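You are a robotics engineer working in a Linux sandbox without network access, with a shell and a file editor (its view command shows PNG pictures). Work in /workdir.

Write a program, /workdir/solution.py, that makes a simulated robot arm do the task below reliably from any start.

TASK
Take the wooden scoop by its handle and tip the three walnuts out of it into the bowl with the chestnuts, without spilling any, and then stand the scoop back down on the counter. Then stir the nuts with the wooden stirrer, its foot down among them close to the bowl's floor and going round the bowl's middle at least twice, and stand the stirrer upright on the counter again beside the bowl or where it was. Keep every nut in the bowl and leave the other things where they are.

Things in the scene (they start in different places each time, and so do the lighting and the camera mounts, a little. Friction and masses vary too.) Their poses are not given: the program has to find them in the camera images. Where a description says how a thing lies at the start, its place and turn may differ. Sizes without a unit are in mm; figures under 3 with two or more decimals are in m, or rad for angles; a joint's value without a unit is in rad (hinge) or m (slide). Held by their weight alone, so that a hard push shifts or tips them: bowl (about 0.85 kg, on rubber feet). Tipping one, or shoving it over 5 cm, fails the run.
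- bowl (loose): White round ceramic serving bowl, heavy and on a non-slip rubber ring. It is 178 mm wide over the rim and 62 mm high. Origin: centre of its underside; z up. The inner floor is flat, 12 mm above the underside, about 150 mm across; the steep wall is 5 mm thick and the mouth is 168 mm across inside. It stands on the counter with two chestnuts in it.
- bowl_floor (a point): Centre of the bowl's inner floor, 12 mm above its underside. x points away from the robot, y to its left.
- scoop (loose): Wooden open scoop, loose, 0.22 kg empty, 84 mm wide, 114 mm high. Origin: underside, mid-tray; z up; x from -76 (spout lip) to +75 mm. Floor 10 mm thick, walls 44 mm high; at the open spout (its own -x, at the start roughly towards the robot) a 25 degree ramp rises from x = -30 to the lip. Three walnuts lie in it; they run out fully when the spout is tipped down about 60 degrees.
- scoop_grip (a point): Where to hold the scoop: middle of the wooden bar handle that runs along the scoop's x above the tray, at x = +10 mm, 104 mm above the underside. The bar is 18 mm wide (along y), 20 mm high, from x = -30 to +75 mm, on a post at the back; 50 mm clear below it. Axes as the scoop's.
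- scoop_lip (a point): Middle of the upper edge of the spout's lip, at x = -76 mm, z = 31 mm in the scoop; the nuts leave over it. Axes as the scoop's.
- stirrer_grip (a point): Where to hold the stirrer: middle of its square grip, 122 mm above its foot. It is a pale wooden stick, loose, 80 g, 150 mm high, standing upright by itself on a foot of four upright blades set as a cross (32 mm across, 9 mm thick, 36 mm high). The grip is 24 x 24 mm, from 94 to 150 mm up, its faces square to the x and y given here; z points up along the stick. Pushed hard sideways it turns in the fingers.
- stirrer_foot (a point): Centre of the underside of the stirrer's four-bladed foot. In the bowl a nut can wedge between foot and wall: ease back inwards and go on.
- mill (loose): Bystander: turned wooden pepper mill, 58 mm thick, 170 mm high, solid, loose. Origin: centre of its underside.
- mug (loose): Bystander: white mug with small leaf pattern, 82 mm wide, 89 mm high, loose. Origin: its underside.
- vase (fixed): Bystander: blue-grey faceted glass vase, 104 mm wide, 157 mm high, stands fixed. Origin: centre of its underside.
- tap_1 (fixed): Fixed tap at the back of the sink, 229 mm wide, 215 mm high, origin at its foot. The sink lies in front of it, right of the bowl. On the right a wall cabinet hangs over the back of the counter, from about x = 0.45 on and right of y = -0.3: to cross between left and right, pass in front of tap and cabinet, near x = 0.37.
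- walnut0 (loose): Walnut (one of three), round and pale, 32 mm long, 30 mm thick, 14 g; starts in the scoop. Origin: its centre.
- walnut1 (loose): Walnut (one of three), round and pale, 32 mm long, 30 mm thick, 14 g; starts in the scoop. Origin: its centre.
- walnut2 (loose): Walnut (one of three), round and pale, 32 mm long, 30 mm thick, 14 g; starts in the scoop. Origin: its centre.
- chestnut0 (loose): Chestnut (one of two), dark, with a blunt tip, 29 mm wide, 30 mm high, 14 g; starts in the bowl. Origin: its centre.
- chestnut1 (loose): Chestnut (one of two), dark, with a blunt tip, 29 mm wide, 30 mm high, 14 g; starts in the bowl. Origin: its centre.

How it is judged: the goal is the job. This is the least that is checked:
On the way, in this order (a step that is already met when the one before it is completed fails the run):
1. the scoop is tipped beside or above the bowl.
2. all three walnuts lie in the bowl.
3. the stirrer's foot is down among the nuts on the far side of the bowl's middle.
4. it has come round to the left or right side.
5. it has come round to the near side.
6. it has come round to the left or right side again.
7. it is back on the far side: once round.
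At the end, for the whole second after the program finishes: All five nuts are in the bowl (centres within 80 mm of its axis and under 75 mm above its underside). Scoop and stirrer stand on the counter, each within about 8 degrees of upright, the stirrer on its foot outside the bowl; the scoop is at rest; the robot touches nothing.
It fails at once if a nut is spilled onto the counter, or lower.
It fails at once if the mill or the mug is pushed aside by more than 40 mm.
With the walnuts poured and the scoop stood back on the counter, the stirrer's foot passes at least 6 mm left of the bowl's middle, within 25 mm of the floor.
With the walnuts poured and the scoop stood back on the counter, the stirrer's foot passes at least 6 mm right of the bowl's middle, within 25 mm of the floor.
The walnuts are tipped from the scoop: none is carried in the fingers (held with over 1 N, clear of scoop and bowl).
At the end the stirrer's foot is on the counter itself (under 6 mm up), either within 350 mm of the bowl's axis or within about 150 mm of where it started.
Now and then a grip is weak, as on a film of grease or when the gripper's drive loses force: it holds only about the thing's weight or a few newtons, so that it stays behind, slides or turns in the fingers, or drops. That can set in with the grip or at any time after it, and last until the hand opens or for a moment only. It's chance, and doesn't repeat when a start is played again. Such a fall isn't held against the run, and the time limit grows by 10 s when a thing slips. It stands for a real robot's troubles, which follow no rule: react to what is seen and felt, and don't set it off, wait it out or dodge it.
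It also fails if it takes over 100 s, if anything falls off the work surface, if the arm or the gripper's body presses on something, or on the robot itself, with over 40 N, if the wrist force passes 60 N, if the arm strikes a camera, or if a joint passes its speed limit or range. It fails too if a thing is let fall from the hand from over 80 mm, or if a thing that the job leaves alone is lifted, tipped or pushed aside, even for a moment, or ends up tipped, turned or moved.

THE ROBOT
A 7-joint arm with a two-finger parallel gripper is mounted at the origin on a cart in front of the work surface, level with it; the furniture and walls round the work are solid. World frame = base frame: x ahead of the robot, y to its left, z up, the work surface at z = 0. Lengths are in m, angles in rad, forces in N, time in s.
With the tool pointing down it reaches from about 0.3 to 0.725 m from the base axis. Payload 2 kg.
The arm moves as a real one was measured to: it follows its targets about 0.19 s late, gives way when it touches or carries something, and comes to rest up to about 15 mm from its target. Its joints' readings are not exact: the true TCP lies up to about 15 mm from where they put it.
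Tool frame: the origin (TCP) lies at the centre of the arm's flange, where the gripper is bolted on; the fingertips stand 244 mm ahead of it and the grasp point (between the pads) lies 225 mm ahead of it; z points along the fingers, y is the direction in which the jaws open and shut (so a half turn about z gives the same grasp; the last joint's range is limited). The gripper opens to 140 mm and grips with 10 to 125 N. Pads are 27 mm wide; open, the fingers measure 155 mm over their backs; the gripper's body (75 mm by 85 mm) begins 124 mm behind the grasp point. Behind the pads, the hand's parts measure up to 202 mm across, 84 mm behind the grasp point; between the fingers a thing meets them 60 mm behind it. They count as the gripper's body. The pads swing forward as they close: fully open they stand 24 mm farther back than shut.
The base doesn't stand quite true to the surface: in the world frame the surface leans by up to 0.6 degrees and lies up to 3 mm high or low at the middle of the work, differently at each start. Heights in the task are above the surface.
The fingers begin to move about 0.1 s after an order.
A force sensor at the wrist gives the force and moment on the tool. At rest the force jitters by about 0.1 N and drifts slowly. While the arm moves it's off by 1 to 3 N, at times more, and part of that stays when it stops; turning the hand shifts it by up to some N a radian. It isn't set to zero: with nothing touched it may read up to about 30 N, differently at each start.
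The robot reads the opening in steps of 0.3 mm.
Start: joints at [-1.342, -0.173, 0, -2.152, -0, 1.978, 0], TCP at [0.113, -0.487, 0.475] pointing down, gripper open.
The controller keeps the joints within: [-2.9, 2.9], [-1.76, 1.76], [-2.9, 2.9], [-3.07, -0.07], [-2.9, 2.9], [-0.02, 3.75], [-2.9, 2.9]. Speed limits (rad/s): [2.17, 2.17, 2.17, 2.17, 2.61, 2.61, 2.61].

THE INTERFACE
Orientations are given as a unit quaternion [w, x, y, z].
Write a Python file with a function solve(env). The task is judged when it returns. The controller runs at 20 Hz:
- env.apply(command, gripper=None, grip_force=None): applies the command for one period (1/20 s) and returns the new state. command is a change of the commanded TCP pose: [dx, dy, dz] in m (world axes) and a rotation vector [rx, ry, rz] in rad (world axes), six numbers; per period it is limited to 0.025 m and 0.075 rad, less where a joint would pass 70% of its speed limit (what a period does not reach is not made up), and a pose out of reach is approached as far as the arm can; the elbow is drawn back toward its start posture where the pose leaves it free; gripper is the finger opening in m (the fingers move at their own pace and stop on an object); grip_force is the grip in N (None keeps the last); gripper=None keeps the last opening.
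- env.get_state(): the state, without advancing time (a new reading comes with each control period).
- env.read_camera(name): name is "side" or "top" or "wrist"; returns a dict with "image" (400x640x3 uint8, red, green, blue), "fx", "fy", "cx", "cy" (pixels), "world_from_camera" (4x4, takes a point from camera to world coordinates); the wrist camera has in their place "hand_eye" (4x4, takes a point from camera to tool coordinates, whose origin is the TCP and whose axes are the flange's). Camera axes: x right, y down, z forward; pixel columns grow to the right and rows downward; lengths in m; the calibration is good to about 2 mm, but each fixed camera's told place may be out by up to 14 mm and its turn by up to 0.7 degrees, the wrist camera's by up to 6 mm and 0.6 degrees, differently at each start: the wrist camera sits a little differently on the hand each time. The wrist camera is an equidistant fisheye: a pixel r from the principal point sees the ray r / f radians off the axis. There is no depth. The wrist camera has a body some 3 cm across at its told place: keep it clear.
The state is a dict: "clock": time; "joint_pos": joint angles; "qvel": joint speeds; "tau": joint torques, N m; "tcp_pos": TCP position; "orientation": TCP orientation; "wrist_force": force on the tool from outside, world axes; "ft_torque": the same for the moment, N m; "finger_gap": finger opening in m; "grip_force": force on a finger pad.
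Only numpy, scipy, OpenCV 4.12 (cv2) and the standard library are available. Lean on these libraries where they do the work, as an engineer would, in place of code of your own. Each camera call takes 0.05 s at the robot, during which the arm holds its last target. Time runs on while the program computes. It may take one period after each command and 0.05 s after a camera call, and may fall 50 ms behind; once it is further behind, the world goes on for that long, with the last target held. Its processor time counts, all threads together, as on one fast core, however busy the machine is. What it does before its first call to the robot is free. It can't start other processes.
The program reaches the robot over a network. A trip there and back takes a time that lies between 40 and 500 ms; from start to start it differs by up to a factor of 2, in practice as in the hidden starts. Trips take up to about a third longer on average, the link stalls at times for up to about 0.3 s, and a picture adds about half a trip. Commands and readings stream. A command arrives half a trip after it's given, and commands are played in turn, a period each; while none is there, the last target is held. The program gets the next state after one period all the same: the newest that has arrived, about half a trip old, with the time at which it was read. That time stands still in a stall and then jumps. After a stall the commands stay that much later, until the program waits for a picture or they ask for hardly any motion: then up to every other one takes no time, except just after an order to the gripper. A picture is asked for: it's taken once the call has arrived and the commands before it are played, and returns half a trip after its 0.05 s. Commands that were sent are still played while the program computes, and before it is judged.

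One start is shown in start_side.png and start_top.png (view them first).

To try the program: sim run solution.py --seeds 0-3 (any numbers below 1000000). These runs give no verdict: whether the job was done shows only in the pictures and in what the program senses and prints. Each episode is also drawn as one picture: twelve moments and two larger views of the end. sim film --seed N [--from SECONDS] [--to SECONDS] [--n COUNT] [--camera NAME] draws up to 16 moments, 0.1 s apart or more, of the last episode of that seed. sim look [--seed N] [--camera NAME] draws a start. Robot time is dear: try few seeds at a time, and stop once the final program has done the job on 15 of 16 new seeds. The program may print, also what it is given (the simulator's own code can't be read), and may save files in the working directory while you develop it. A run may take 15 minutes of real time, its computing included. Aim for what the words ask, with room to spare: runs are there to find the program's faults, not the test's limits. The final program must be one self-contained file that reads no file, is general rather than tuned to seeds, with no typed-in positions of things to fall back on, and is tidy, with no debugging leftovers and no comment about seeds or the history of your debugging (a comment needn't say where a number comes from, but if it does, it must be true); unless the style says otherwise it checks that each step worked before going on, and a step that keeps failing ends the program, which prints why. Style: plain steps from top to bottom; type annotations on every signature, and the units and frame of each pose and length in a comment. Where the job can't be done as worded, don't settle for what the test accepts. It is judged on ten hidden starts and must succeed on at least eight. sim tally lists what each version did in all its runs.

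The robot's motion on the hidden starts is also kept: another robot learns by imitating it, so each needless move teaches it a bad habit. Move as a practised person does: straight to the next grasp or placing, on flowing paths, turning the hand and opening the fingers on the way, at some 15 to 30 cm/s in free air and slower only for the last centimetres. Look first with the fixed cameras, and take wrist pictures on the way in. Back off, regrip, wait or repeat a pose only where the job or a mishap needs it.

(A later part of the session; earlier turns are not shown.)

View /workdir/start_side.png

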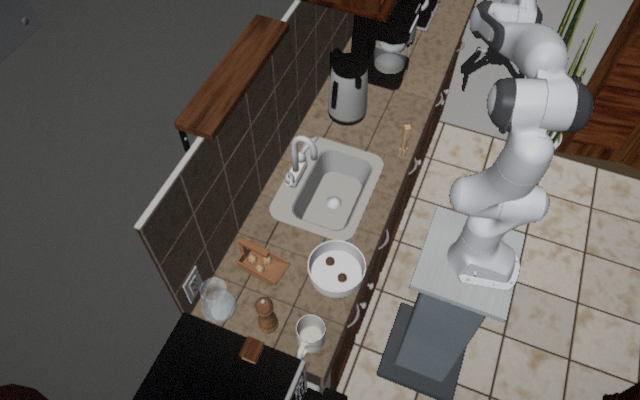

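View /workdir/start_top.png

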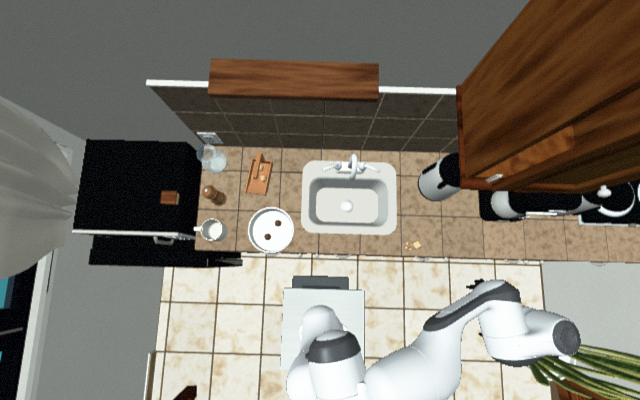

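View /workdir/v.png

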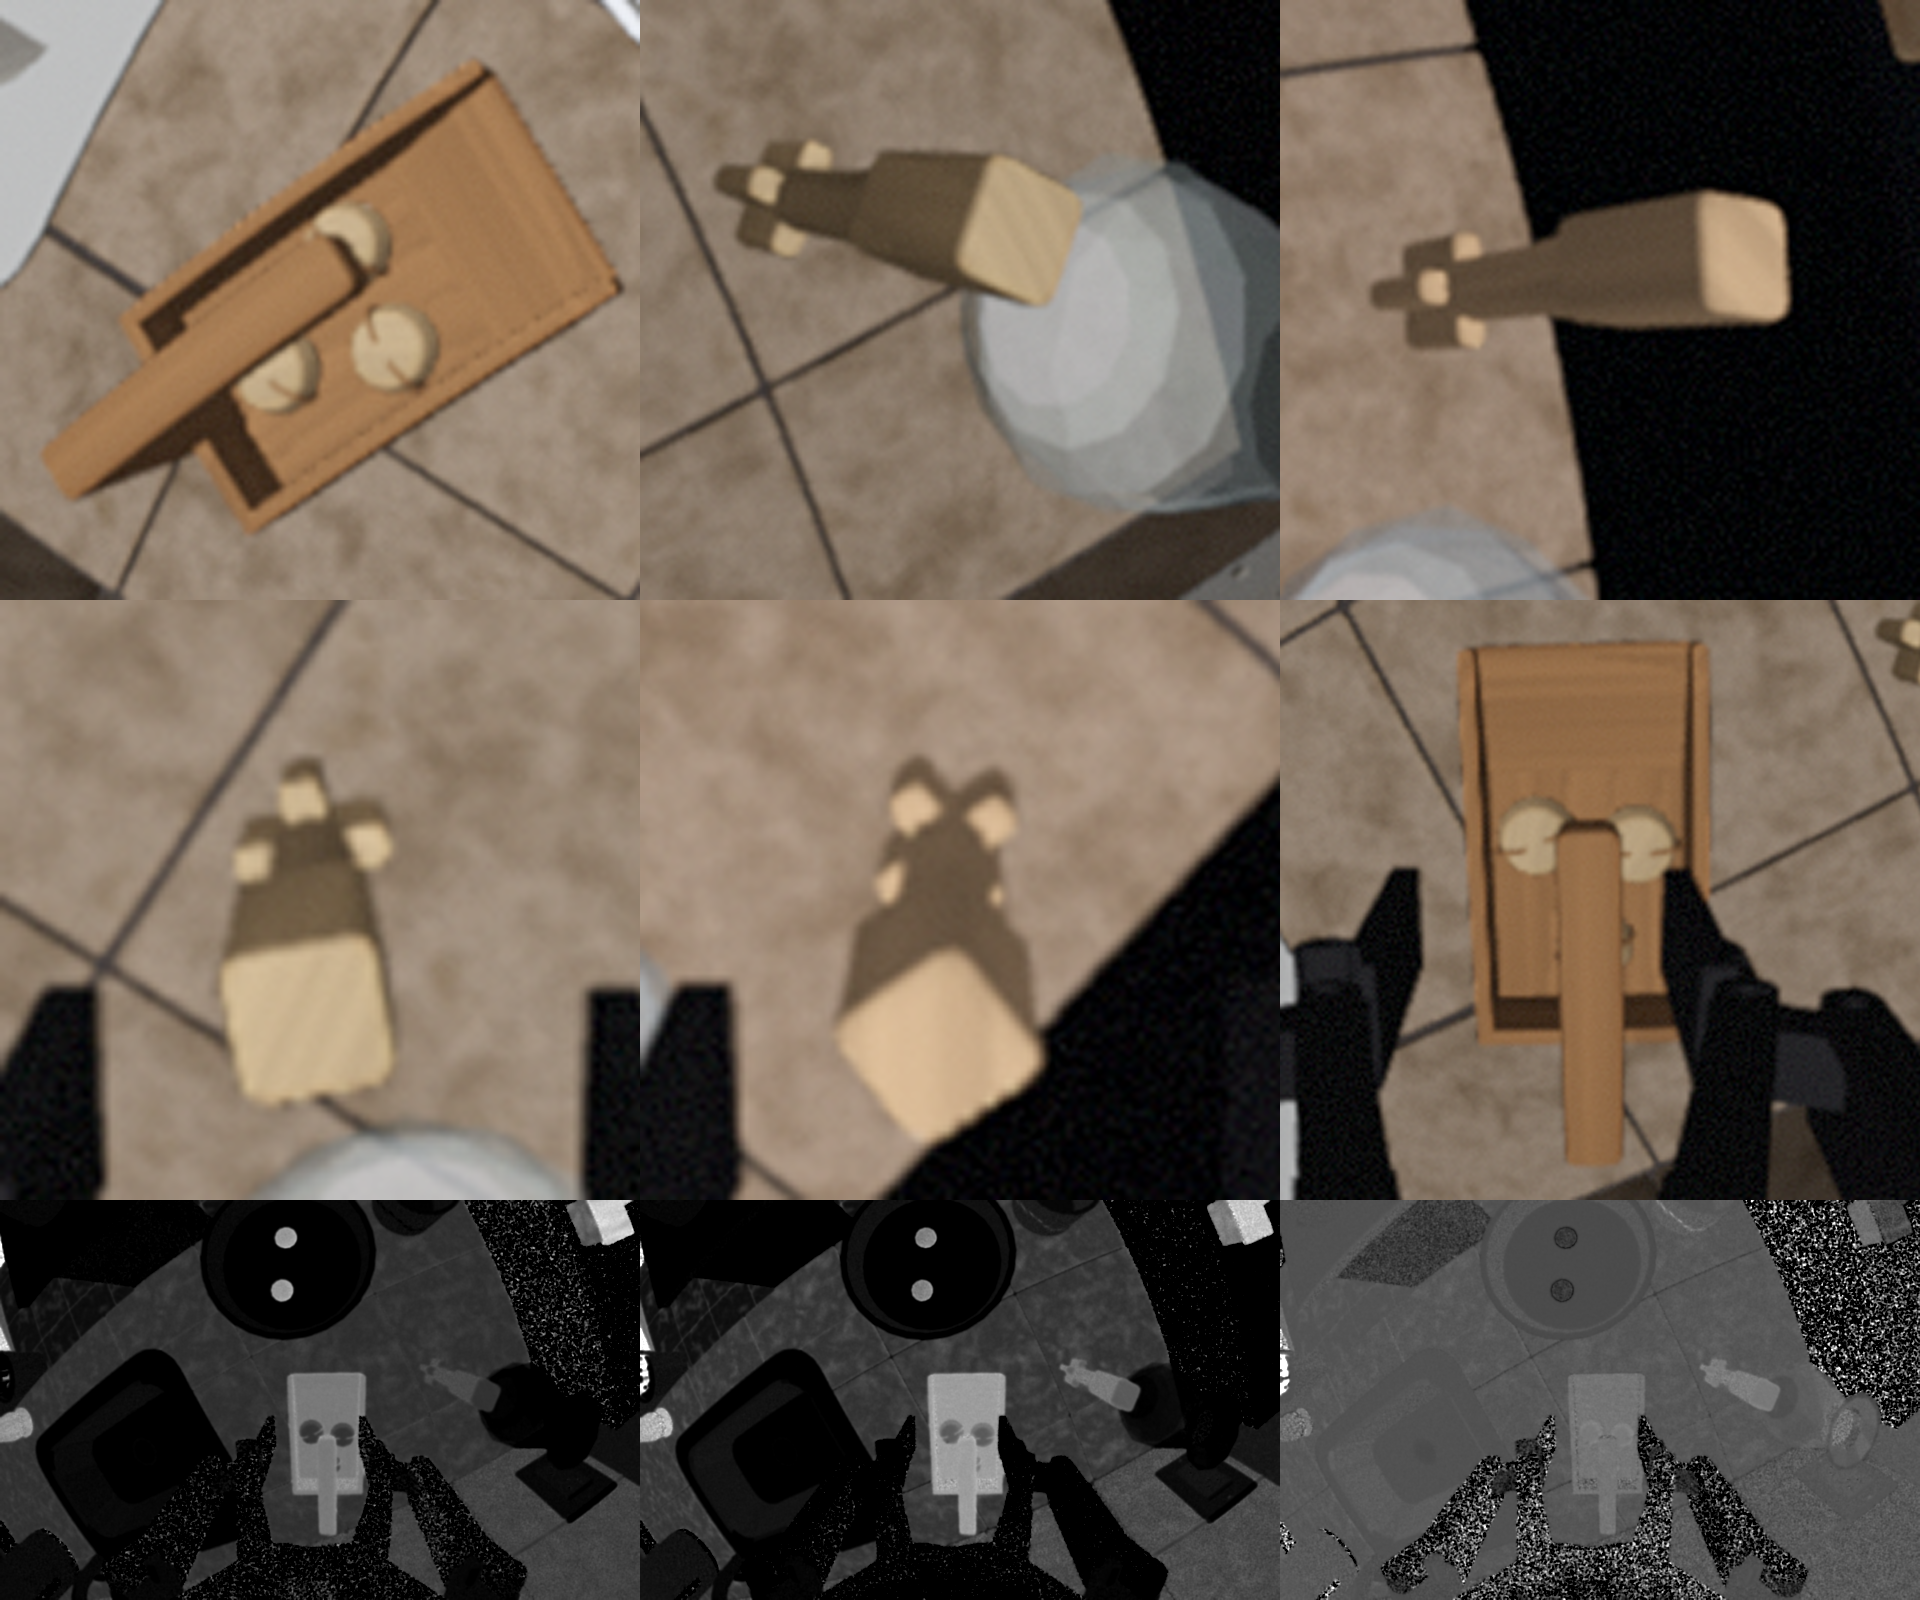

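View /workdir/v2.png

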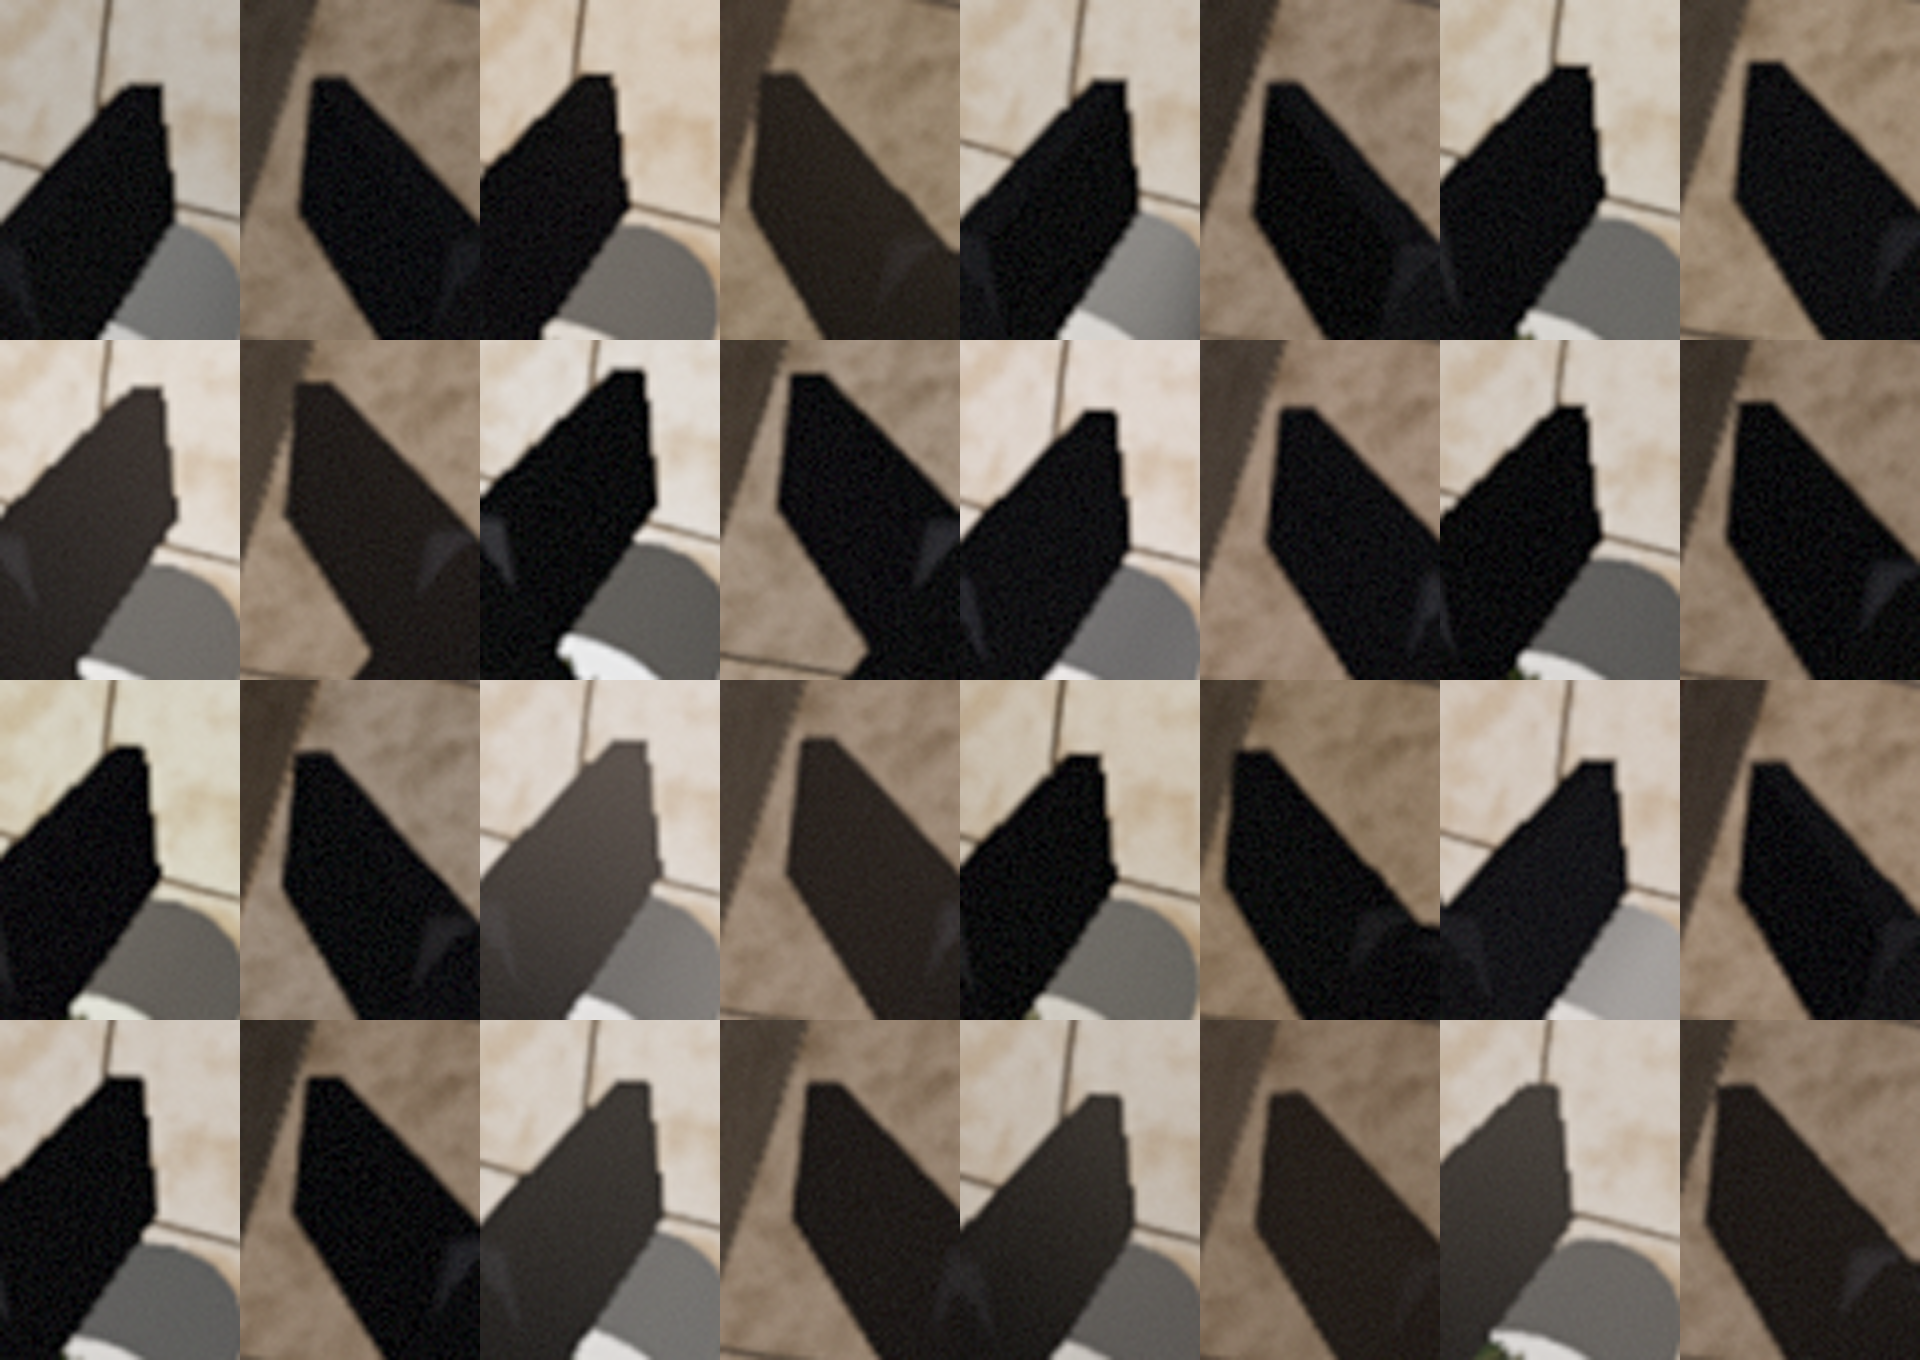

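```bash
cd /workdir; cat > p1_vision.py <<'E'
"""Tip the walnuts from the scoop into the bowl, then stir the nuts.

Lengths are in m, angles in rad, forces in N and times in s. A pose is a 4x4 matrix that takes
points from a thing's own frame to the world (robot base) frame, unless its comment names another
frame. The hand frame has its origin at the grasp point, z back along the fingers, y along the
jaws' travel and the wrist camera on its -x side.
"""
from dataclasses import dataclass
from itertools import product
from typing import Any, Callable

import cv2
import numpy as np
from scipy.optimize import least_squares
from scipy.spatial.transform import Rotation

cv2.setNumThreads(1)
Array = np.ndarray


class StepFailed(Exception):
    """A step cannot be done; the message says why."""


# ---------------------------------------------------------------- geometry

def pose(xyz: Any = (0, 0, 0), yaw: float = 0.0, tip: float = 0.0) -> Array:
    """Pose at xyz (m), turned by yaw about z, then tipped so that its -x end goes down (rad)."""
    matrix = np.eye(4)
    matrix[:3, :3] = Rotation.from_euler("ZY", [yaw, -tip]).as_matrix()
    matrix[:3, 3] = xyz
    return matrix


def from_twist(twist: Array) -> Array:
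    """Pose from a shift (m) and a rotation vector (rad), six numbers."""
    matrix = np.eye(4)
    matrix[:3, :3] = cv2.Rodrigues(np.array(twist[3:], float))[0]
    matrix[:3, 3] = twist[:3]
    return matrix


def difference(goal: Array, start: Array) -> Array:
    """Shift (m) and rotation vector (rad), in world axes, that take one pose to another."""
    turn = Rotation.from_matrix(goal[:3, :3] @ start[:3, :3].T)
    return np.r_[goal[:3, 3] - start[:3, 3], turn.as_rotvec()]


def nudged(start: Array, change: Any) -> Array:
    """Pose after a shift (m) and, if given, a rotation vector (rad), in world axes."""
    moved = from_twist(np.r_[change, np.zeros(6 - len(change))])
    moved[:3, :3] = moved[:3, :3] @ start[:3, :3]
    moved[:3, 3] += start[:3, 3]
    return moved


def transform(frame: Array, points: Any) -> Array:
    """Points (m) given in a frame, expressed in that frame's parent."""
    return np.asarray(points) @ frame[:3, :3].T + frame[:3, 3]


def yaw_of(frame: Array) -> float:
    """Heading (rad, world) of a frame, read from its y axis so that tipping does not change it."""
    return float(np.arctan2(-frame[0, 1], frame[1, 1]))


def lean_of(frame: Array) -> float:
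    """Angle (rad) between a frame's z axis and the vertical."""
    return float(np.arccos(np.clip(frame[2, 2], -1, 1)))


def box(x: tuple, y: tuple, z: tuple) -> Array:
    """Corners of a box from its extents (m)."""
    return np.array(list(product(x, y, z)))


def ring(radius: float, z: float, count: int = 36) -> Array:
    """Points on a level circle round the z axis (m)."""
    angle = np.linspace(0, 2 * np.pi, count, endpoint=False)
    return np.c_[radius * np.cos(angle), radius * np.sin(angle), np.full(count, z)]


# Shapes, as lists of convex parts: corner points in m, in each thing's own frame.
BOWL = [np.r_[ring(0.089, 0.062), ring(0.080, 0.004)]]
SCOOP = [np.r_[box((-0.076, 0.075), (-0.042, 0.042), (0.031,)),
               box((-0.072, 0.075), (-0.042, 0.042), (0.0, 0.044))],
         box((-0.030, 0.075), (-0.009, 0.009), (0.094, 0.114)),
         box((0.058, 0.075), (-0.009, 0.009), (0.044, 0.094))]
STIRRER = [box((-0.0115, 0.0115), (-0.0115, 0.0115), (0.094, 0.150)),
           np.r_[ring(0.007, 0.036, 8), ring(0.007, 0.094, 8)],
           box((-0.016, 0.016), (-0.0045, 0.0045), (0.0, 0.036)),
           box((-0.0045, 0.0045), (-0.016, 0.016), (0.0, 0.036))]
FLANGE = np.array([[1, 0, 0, 0], [0, -1, 0, 0], [0, 0, -1, 0.225], [0, 0, 0, 1.0]])  # TCP, hand frame


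def pads(gap: float) -> list[Array]:
    """The two finger pads (m, hand frame) at a finger opening (m)."""
    tip = -0.019 + 0.024 * (gap / 0.14) ** 2.5
    return [box((-0.0135, 0.0135), (side * gap / 2, side * (gap / 2 + 0.0075)), (tip, tip + 0.065))
            for side in (-1, 1)]


# ---------------------------------------------------------------- vision

# Search grid over the counter (m, world).
CELL = 0.003
GRID = np.stack(np.meshgrid(np.arange(0.24, 0.78, CELL), np.arange(-0.56, 0.60, CELL), [0.0],
                            indexing="ij"), -1)[:, :, 0]
ON_COUNTER = (abs(GRID[..., 0] - 0.5) < 0.21) & (abs(GRID[..., 1] - 0.02) < 0.50)


def ramp(values: Array, low: float, high: float) -> Array:
    """0 at low, 1 at high, linear in between."""
    return np.clip((values - low) / (high - low), 0, 1).astype(np.float32)


def sample(image: Array, pixels: Array) -> Array:
    """Image values at a 2-D array of pixel positions; 0 outside the image."""
    return cv2.remap(image, pixels.astype(np.float32), None, cv2.INTER_LINEAR)


class View:
    """One picture, its camera's pose (world) and soft masks of the colours that matter."""

    def __init__(self, shot: dict, camera: Array) -> None:
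        self.shot, self.camera = shot, camera
        logs = np.log(cv2.GaussianBlur(shot["image"].astype(np.float32), (0, 0), 0.7) + 4)
        colour = cv2.transform(logs, np.array([[1, -1, 0], [0, 1, -1], [1 / 3, 1 / 3, 1 / 3]]))
        # Hues are scaled so that white china is 0 and the counter is 1, whatever the light.
        seen = sample(colour, self.project(GRID[::3, ::3]))[ON_COUNTER[::3, ::3]]
        seen = seen[seen[:, 2] > np.percentile(seen[:, 2], 98) - 1.3]
        white = np.median(seen[seen[:, 2] > np.percentile(seen[:, 2], 96)], axis=0)
        counter = np.median(seen[seen[:, 0] > white[0] + 0.07], axis=0)
        self.bright = (colour[..., 2] - counter[2]).astype(np.float32)
        self.dark = self.bright < -1.2
        red, yellow = (np.where(self.dark, 1, (colour[..., i] - white[i]) / (counter[i] - white[i]))
                       .astype(np.float32) for i in (0, 1))
        self.red, self.yellow = red, yellow
        self.pale = ramp(red, 0.8, 0.3)
        self.orange = ramp(red, 1.3, 1.8)
        self.straw = ramp(yellow - 0.5 * np.maximum(red, 1), 0.65, 0.9) * ramp(red, 1.9, 1.6)
        self.hidden = np.zeros(red.shape, np.float32)

    def project(self, points: Array) -> Array:
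        """Pixel positions of world points (m)."""
        local = (points - self.camera[:3, 3]) @ self.camera[:3, :3]
        if "hand_eye" in self.shot:
            off_axis = np.hypot(local[..., :1], local[..., 1:2]) + 1e-9
            plane = local[..., :2] * np.arctan2(off_axis, local[..., 2:]) / off_axis
        else:
            plane = local[..., :2] / local[..., 2:]
        return plane * (self.shot["fx"], self.shot["fy"]) + (self.shot["cx"], self.shot["cy"])

    def silhouette(self, parts: list[Array], frame: Array) -> Array:
        """Mask of the pixels that a shape at a pose covers."""
        mask = np.zeros(self.red.shape, np.uint8)
        for part in parts:
            corners = np.round(16 * self.project(transform(frame, part))).astype(np.int32)
            cv2.fillConvexPoly(mask, cv2.convexHull(corners), 1, shift=4)
        return mask

    def outline(self, parts: list[Array], frame: Array) -> tuple[Array, Array]:
        """Points (m, own frame) on the outline of a shape at a pose, and outward image normals."""
        points, along = [], []
        for part in parts:
            corners = self.project(transform(frame, part)).astype(np.float32)
            hull = cv2.convexHull(corners, returnPoints=False)[:, 0]
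            for a, b in zip(hull, np.roll(hull, -1)):
                count = int(min(np.linalg.norm(corners[b] - corners[a]), 300) / 4 + 0.5)
                points.append(part[a] + np.outer((np.arange(count) + 0.5) / max(count, 1), part[b] - part[a]))
                along.append(np.tile(part[b] - part[a], (count, 1)))
        points, along = np.concatenate(points), np.concatenate(along)
        pixels = self.project(transform(frame, points))
        normals = (self.project(transform(frame, points + 0.01 * along)) - pixels)[:, ::-1] * (1, -1)
        normals /= np.linalg.norm(normals, axis=1, keepdims=True)
        inside = np.all((pixels > 3) & (pixels < np.array(self.red.shape[::-1]) - 4), axis=1)
        covered = np.maximum(self.silhouette(parts, frame), self.hidden)
        keep = inside & (sample(covered, (pixels + 3 * normals)[None])[0] < 0.3)
        return points[keep], normals[keep]


def fit_outline(view: View, mask: Array, parts: list[Array], guess: Array, spread: Any,
                reaches: tuple = (12, 8, 5, 3, 3)) -> tuple[Array, float]:
    """Move a shape from a guessed pose until its outline lies on the edge of a mask.

    spread is how far the guess may be out along and about its own axes (m, rad); reaches are the
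    search ranges (pixels) of the rounds. Returns the pose and the share of the outline that fits.
    """
    spread, change, share = np.asarray(spread), np.zeros(6), 0.0
    for reach in reaches:
        frame = guess @ from_twist(change * spread)
        points, normals = view.outline(parts, frame)
        if len(points) < 12:
            return frame, 0.0
        pixels = view.project(transform(frame, points))
        steps = np.arange(-reach - 1.5, reach + 1.6, 0.5)
        rays = pixels[:, None] + steps[:, None] * normals[:, None]
        profile = sample(mask, rays)
        drop = (profile[:, :-6] - profile[:, 6:]).clip(0) * (sample(view.hidden, rays)[:, 3:-3] < 0.1)
        steps = steps[3:-3]
        best = steps[np.argmax(drop * (1 - 0.4 * abs(steps) / reach), axis=1)]
        near = drop ** 2 * (abs(steps - best[:, None]) <= 2)
        found = drop.max(axis=1) > 0.35
        edge = (pixels + normals * (near @ steps / (near.sum(axis=1) + 1e-9))[:, None])[found]
        points, normals = points[found], normals[found]

        def misfit(trial: Array) -> Array:
            moved = view.project(transform(guess @ from_twist(trial * spread), points))
            off = np.sum((moved - edge) * normals, axis=1) / (reach / 3)
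            return np.r_[np.sign(off) * np.sqrt(np.log1p(off ** 2)) * reach / 3, trial]

        result = least_squares(misfit, change, method="lm", x_scale=1.0, max_nfev=40, xtol=1e-3, ftol=1e-3)
        change = result.x
        share = np.sum(abs(result.fun[:-6]) < 1.1) / len(found)
    return guess @ from_twist(change * spread), float(share)


def search(view: View, mask: Array, parts: list[Array], guess: Array, trials: Array, spread: Any,
           starts: int = 1) -> tuple[Array, float]:
    """Try changes of a guessed pose (rows of six, own axes, m and rad) and fit from the best few."""
    corners = np.concatenate([0.8 * part + 0.2 * part.mean(axis=0) for part in parts])
    turns = Rotation.from_rotvec(trials[:, 3:]).as_matrix()
    points = transform(guess, corners @ turns.transpose(0, 2, 1) + trials[:, None, :3])
    soft = cv2.GaussianBlur(np.maximum(mask, 0.5 * view.hidden), (0, 0), 2.5)
    order = np.argsort(-sample(soft, view.project(points)).mean(axis=1))[:starts]
    return max((fit_outline(view, mask, parts, guess @ from_twist(trials[i]), spread) for i in order),
               key=lambda fit: fit[1])


def lattice(x: Any = (0,), y: Any = (0,), z: Any = (0,), pitch: Any = (0,), yaw: Any = (0,)) -> Array:
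    """Every combination of the given shifts (m) and turns (rad), as rows of six."""
    return np.stack(np.meshgrid(x, y, z, [0.0], pitch, yaw), -1).reshape(-1, 6)
E
cat > t1.py <<'E'
from p1_vision import *
import pickle,time
np.set_printoptions(suppress=True,precision=1,linewidth=200)
def draw(im,v,parts,T,c):
    p,n=v.outline(parts,T)
    for q in v.project(transform(T,p)): cv2.circle(im,tuple(np.round((q+.5)*2-.5).astype(int)),1,c,-1)
def d(T): return (T[:3,3]*1e3, np.degrees(Rotation.from_matrix(T[:3,:3]).as_euler('ZYX')))
if __name__=='__main__':
  g=pickle.load(open('data/g1.pkl','rb')); w=g['wrist']; s=g['state']
  H=np.eye(4); H[:3,:3]=Rotation.from_quat(np.roll(s['orientation'],-1)).as_matrix(); H[:3,3]=s['tcp_pos']; H=H@np.linalg.inv(FLANGE)
  cal={}
  for k in range(16):
    w['image']=cv2.imread(f'looks/wrist_{k}.png')[...,::-1].copy(); v=View(w,H@FLANGE@w['hand_eye'])
    m=ramp(v.bright,-.1,-1.0); t=time.process_time()
    T,q=fit_outline(v,m,pads(.14),H,[.004,.004,.004,.006,.006,.006]); cal[k]=np.linalg.inv(T)@v.camera
    print(k,*d(np.linalg.inv(H)@T),round(q,2),round(time.process_time()-t,3))
    if k==5: im0=cv2.resize(w['image'],None,fx=2,fy=2); draw(im0,v,pads(.14),T,(0,255,0))
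  ims=[im0]
  for i,k in ((0,5),(1,6)):
    top,o,log,pics=pickle.load(open(f'data/e{i}.pkl','rb'))
    for p in pics:
        if p['name'] in('stir24','stir0'): continue
        t=time.process_time(); v=View(p,p['hand']@cal[k]); t1=time.process_time()-t
        v.hidden=(cv2.dilate(v.dark.astype('u1'),np.ones((5,5)))*(np.arange(400)[:,None]>205)*(abs(np.arange(640)-320)<20+np.arange(400)[:,None]-150)).astype('f4')
        im=cv2.resize(p['image'],None,fx=2,fy=2); r=np.arange(-.035,.036,.005)
        print(k,p['name'],round(t1,3))
        for nm,parts,m,G,tr,sp,n in [('bowl',BOWL,v.pale,pose([*o['bowl'][0],0]),lattice(r,r),[.03,.03,.01,.005,.005,.001],1),('scoop',SCOOP,v.orange,pose([*o['scoop'][0][:2],0],o['scoop'][0][2]),lattice(r,r,yaw=[-.1,0,.1]),[.03,.03,.01,.005,.005,.2],1),('stirrer',STIRRER,v.straw,pose([*o['stirrer'][0],0]),lattice(r,r,yaw=[0,.5,1]),[.03,.03,.01,.005,.005,.5],3)]:
            t=time.process_time(); T,q=search(v,m,parts,G,tr,sp,n); print('   ',nm,*d(T),round(q,2),round(time.process_time()-t,3)); draw(im,v,parts,T,(0,255,0))
        if p['name'] in('scoop','stir'): ims.append(im)
  ims.append(cv2.resize((np.dstack([v.orange,v.straw,v.pale])*255).astype('u1'),None,fx=2,fy=2))
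  ims=[i[:720,200:1160] for i in ims]
  cv2.imwrite('v.png',np.vstack([np.hstack(ims[i:i+2]) for i in (0,2,4)])[...,::-1])
E
export OMP_NUM_THREADS=1 OPENBLAS_NUM_THREADS=1; python3 t1.py
```

View /workdir/v.png

```text
0 [4.5 2.3 3. ] [ 0.5  0.3 -0.4] 0.53 0.029
1 [ 3.5 -3.2  2.4] [ 0.3  0.1 -0.2] 0.58 0.026
2 [5.7 2.  0.4] [ 0.1  0.2 -0.1] 0.57 0.027
3 [1.  0.8 3.9] [ 0.3  0.2 -0.2] 0.54 0.024
4 [ 0.2  0.9 -2.4] [ 0.4  0.1 -0.2] 0.42 0.026
5 [-3.1  2.2 -0.9] [0.1 0.3 0.1] 0.51 0.025
6 [1.6 2.5 5.7] [ 0.4  0.3 -0.2] 0.54 0.024
7 [ 1.6 -0.4  2.8] [ 0.4  0.2 -0.2] 0.59 0.024
8 [ 2.8 -0.9  2.5] [0.  0.2 0. ] 0.56 0.025
9 [1.1 3.4 3.2] [ 0.3  0.3 -0. ] 0.47 0.026
10 [ 4.4 -3.3 -1.6] [ 0.4  0.1 -0.2] 0.58 0.023
11 [ 6.   3.3 -0.6] [ 0.1  0.2 -0.1] 0.55 0.027
12 [-0.6  0.1  5. ] [ 0.2  0.3 -0.2] 0.53 0.025
13 [1.3 4.2 4. ] [ 0.2  0.4 -0.1] 0.51 0.026
14 [3.9 1.9 2.5] [ 0.4  0.2 -0.3] 0.51 0.026
15 [ 0.9 -4.9  5.6] [ 0.3  0.1 -0.3] 0.52 0.026
5 scoop0 0.013
    bowl [391.4 290.8  -3.7] [ 0. -0.  0.] 0.87 0.033
    scoop [592.2 231.  -12.9] [-26.8   0.1  -0.3] 0.87 0.047
    stirrer [587.4 387.3 -19.3] [47.7 -0.2  0. ] 0.9 0.086
5 scoop 0.011
    bowl [388.1 284.9  -1.3] [-0. -0.  0.] 0.88 0.034
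    scoop [587.9 227.1  -0.8] [-26.9   0.1   0. ] 0.87 0.035
    stirrer [582.5 381.6 -15.4] [49.4 -0.1 -0.1] 0.9 0.082
5 scoop2 0.013
    bowl [387.5 285.1  -2.3] [-0.  0.  0.] 0.97 0.032
    scoop [586.6 228.   -1.3] [-26.9   0.1   0.1] 0.86 0.035
    stirrer [580.6 381.3 -13.2] [44.5 -0.3 -0.7] 0.83 0.09
5 bowl 0.013
    bowl [388.3 284.6   1.4] [ 0. -0.  0.] 0.87 0.032
    scoop [592.  225.6   0.6] [-27.   -0.   -0.1] 0.98 0.03
    stirrer [588.1 382.2 -15.9] [43.9 -0.1 -0. ] 0.89 0.083
5 stir 0.011
    bowl [388.4 286.1  -0.5] [-0. -0. -0.] 0.95 0.03
    scoop [587.  227.9  -0.3] [-27.1  -0.    0.4] 0.89 0.034
    stirrer [582.  379.2 -14.8] [46.6 -0.3 -0.2] 0.98 0.093
6 scoop0 0.011
    bowl [399.1 262.3  -2.6] [-0.  -0.1  0. ] 0.93 0.031
    scoop [626.6 265.1  -2.4] [-18.1  -0.1  -0. ] 0.84 0.03
    stirrer [544.1 481.8  -7.5] [-7.7 -0.3  0. ] 0.81 0.072
6 scoop 0.01
    bowl [395.1 257.8   0.7] [ 0.  -0.1  0. ] 0.96 0.028
    scoop [622.  260.5   1.3] [-18.2  -0.1  -0. ] 0.83 0.029
    stirrer [539.2 476.1  -3.6] [-6.5 -0.3 -0. ] 0.73 0.074
6 scoop2 0.009
    bowl [395.1 256.6  -0.9] [-0.   0.2 -0.2] 0.96 0.028
    scoop [619.9 260.6   0.7] [-18.1   0.1  -0.2] 0.85 0.03
    stirrer [538.6 475.3  -3.2] [74.  -0.3 -0.7] 0.8 0.076
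6 bowl 0.01
    bowl [395.7 254.8   3.3] [ 0. -0.  0.] 0.91 0.028
    scoop [630.3 258.8  -2.6] [-17.6  -0.   -0.2] 0.91 0.025
    stirrer [541.2 475.1  -2.3] [-14.1  -0.3  -0.1] 0.71 0.075
6 stir 0.01
    bowl [395.9 261.4   3.4] [-0.  -0.1  0.1] 0.98 0.027
    scoop [627.  257.6  -3.1] [-18.8   0.    0.2] 0.89 0.028
    stirrer [547.7 479.  -24. ] [-12.9  -0.3  -0.1] 1.0 0.083
```

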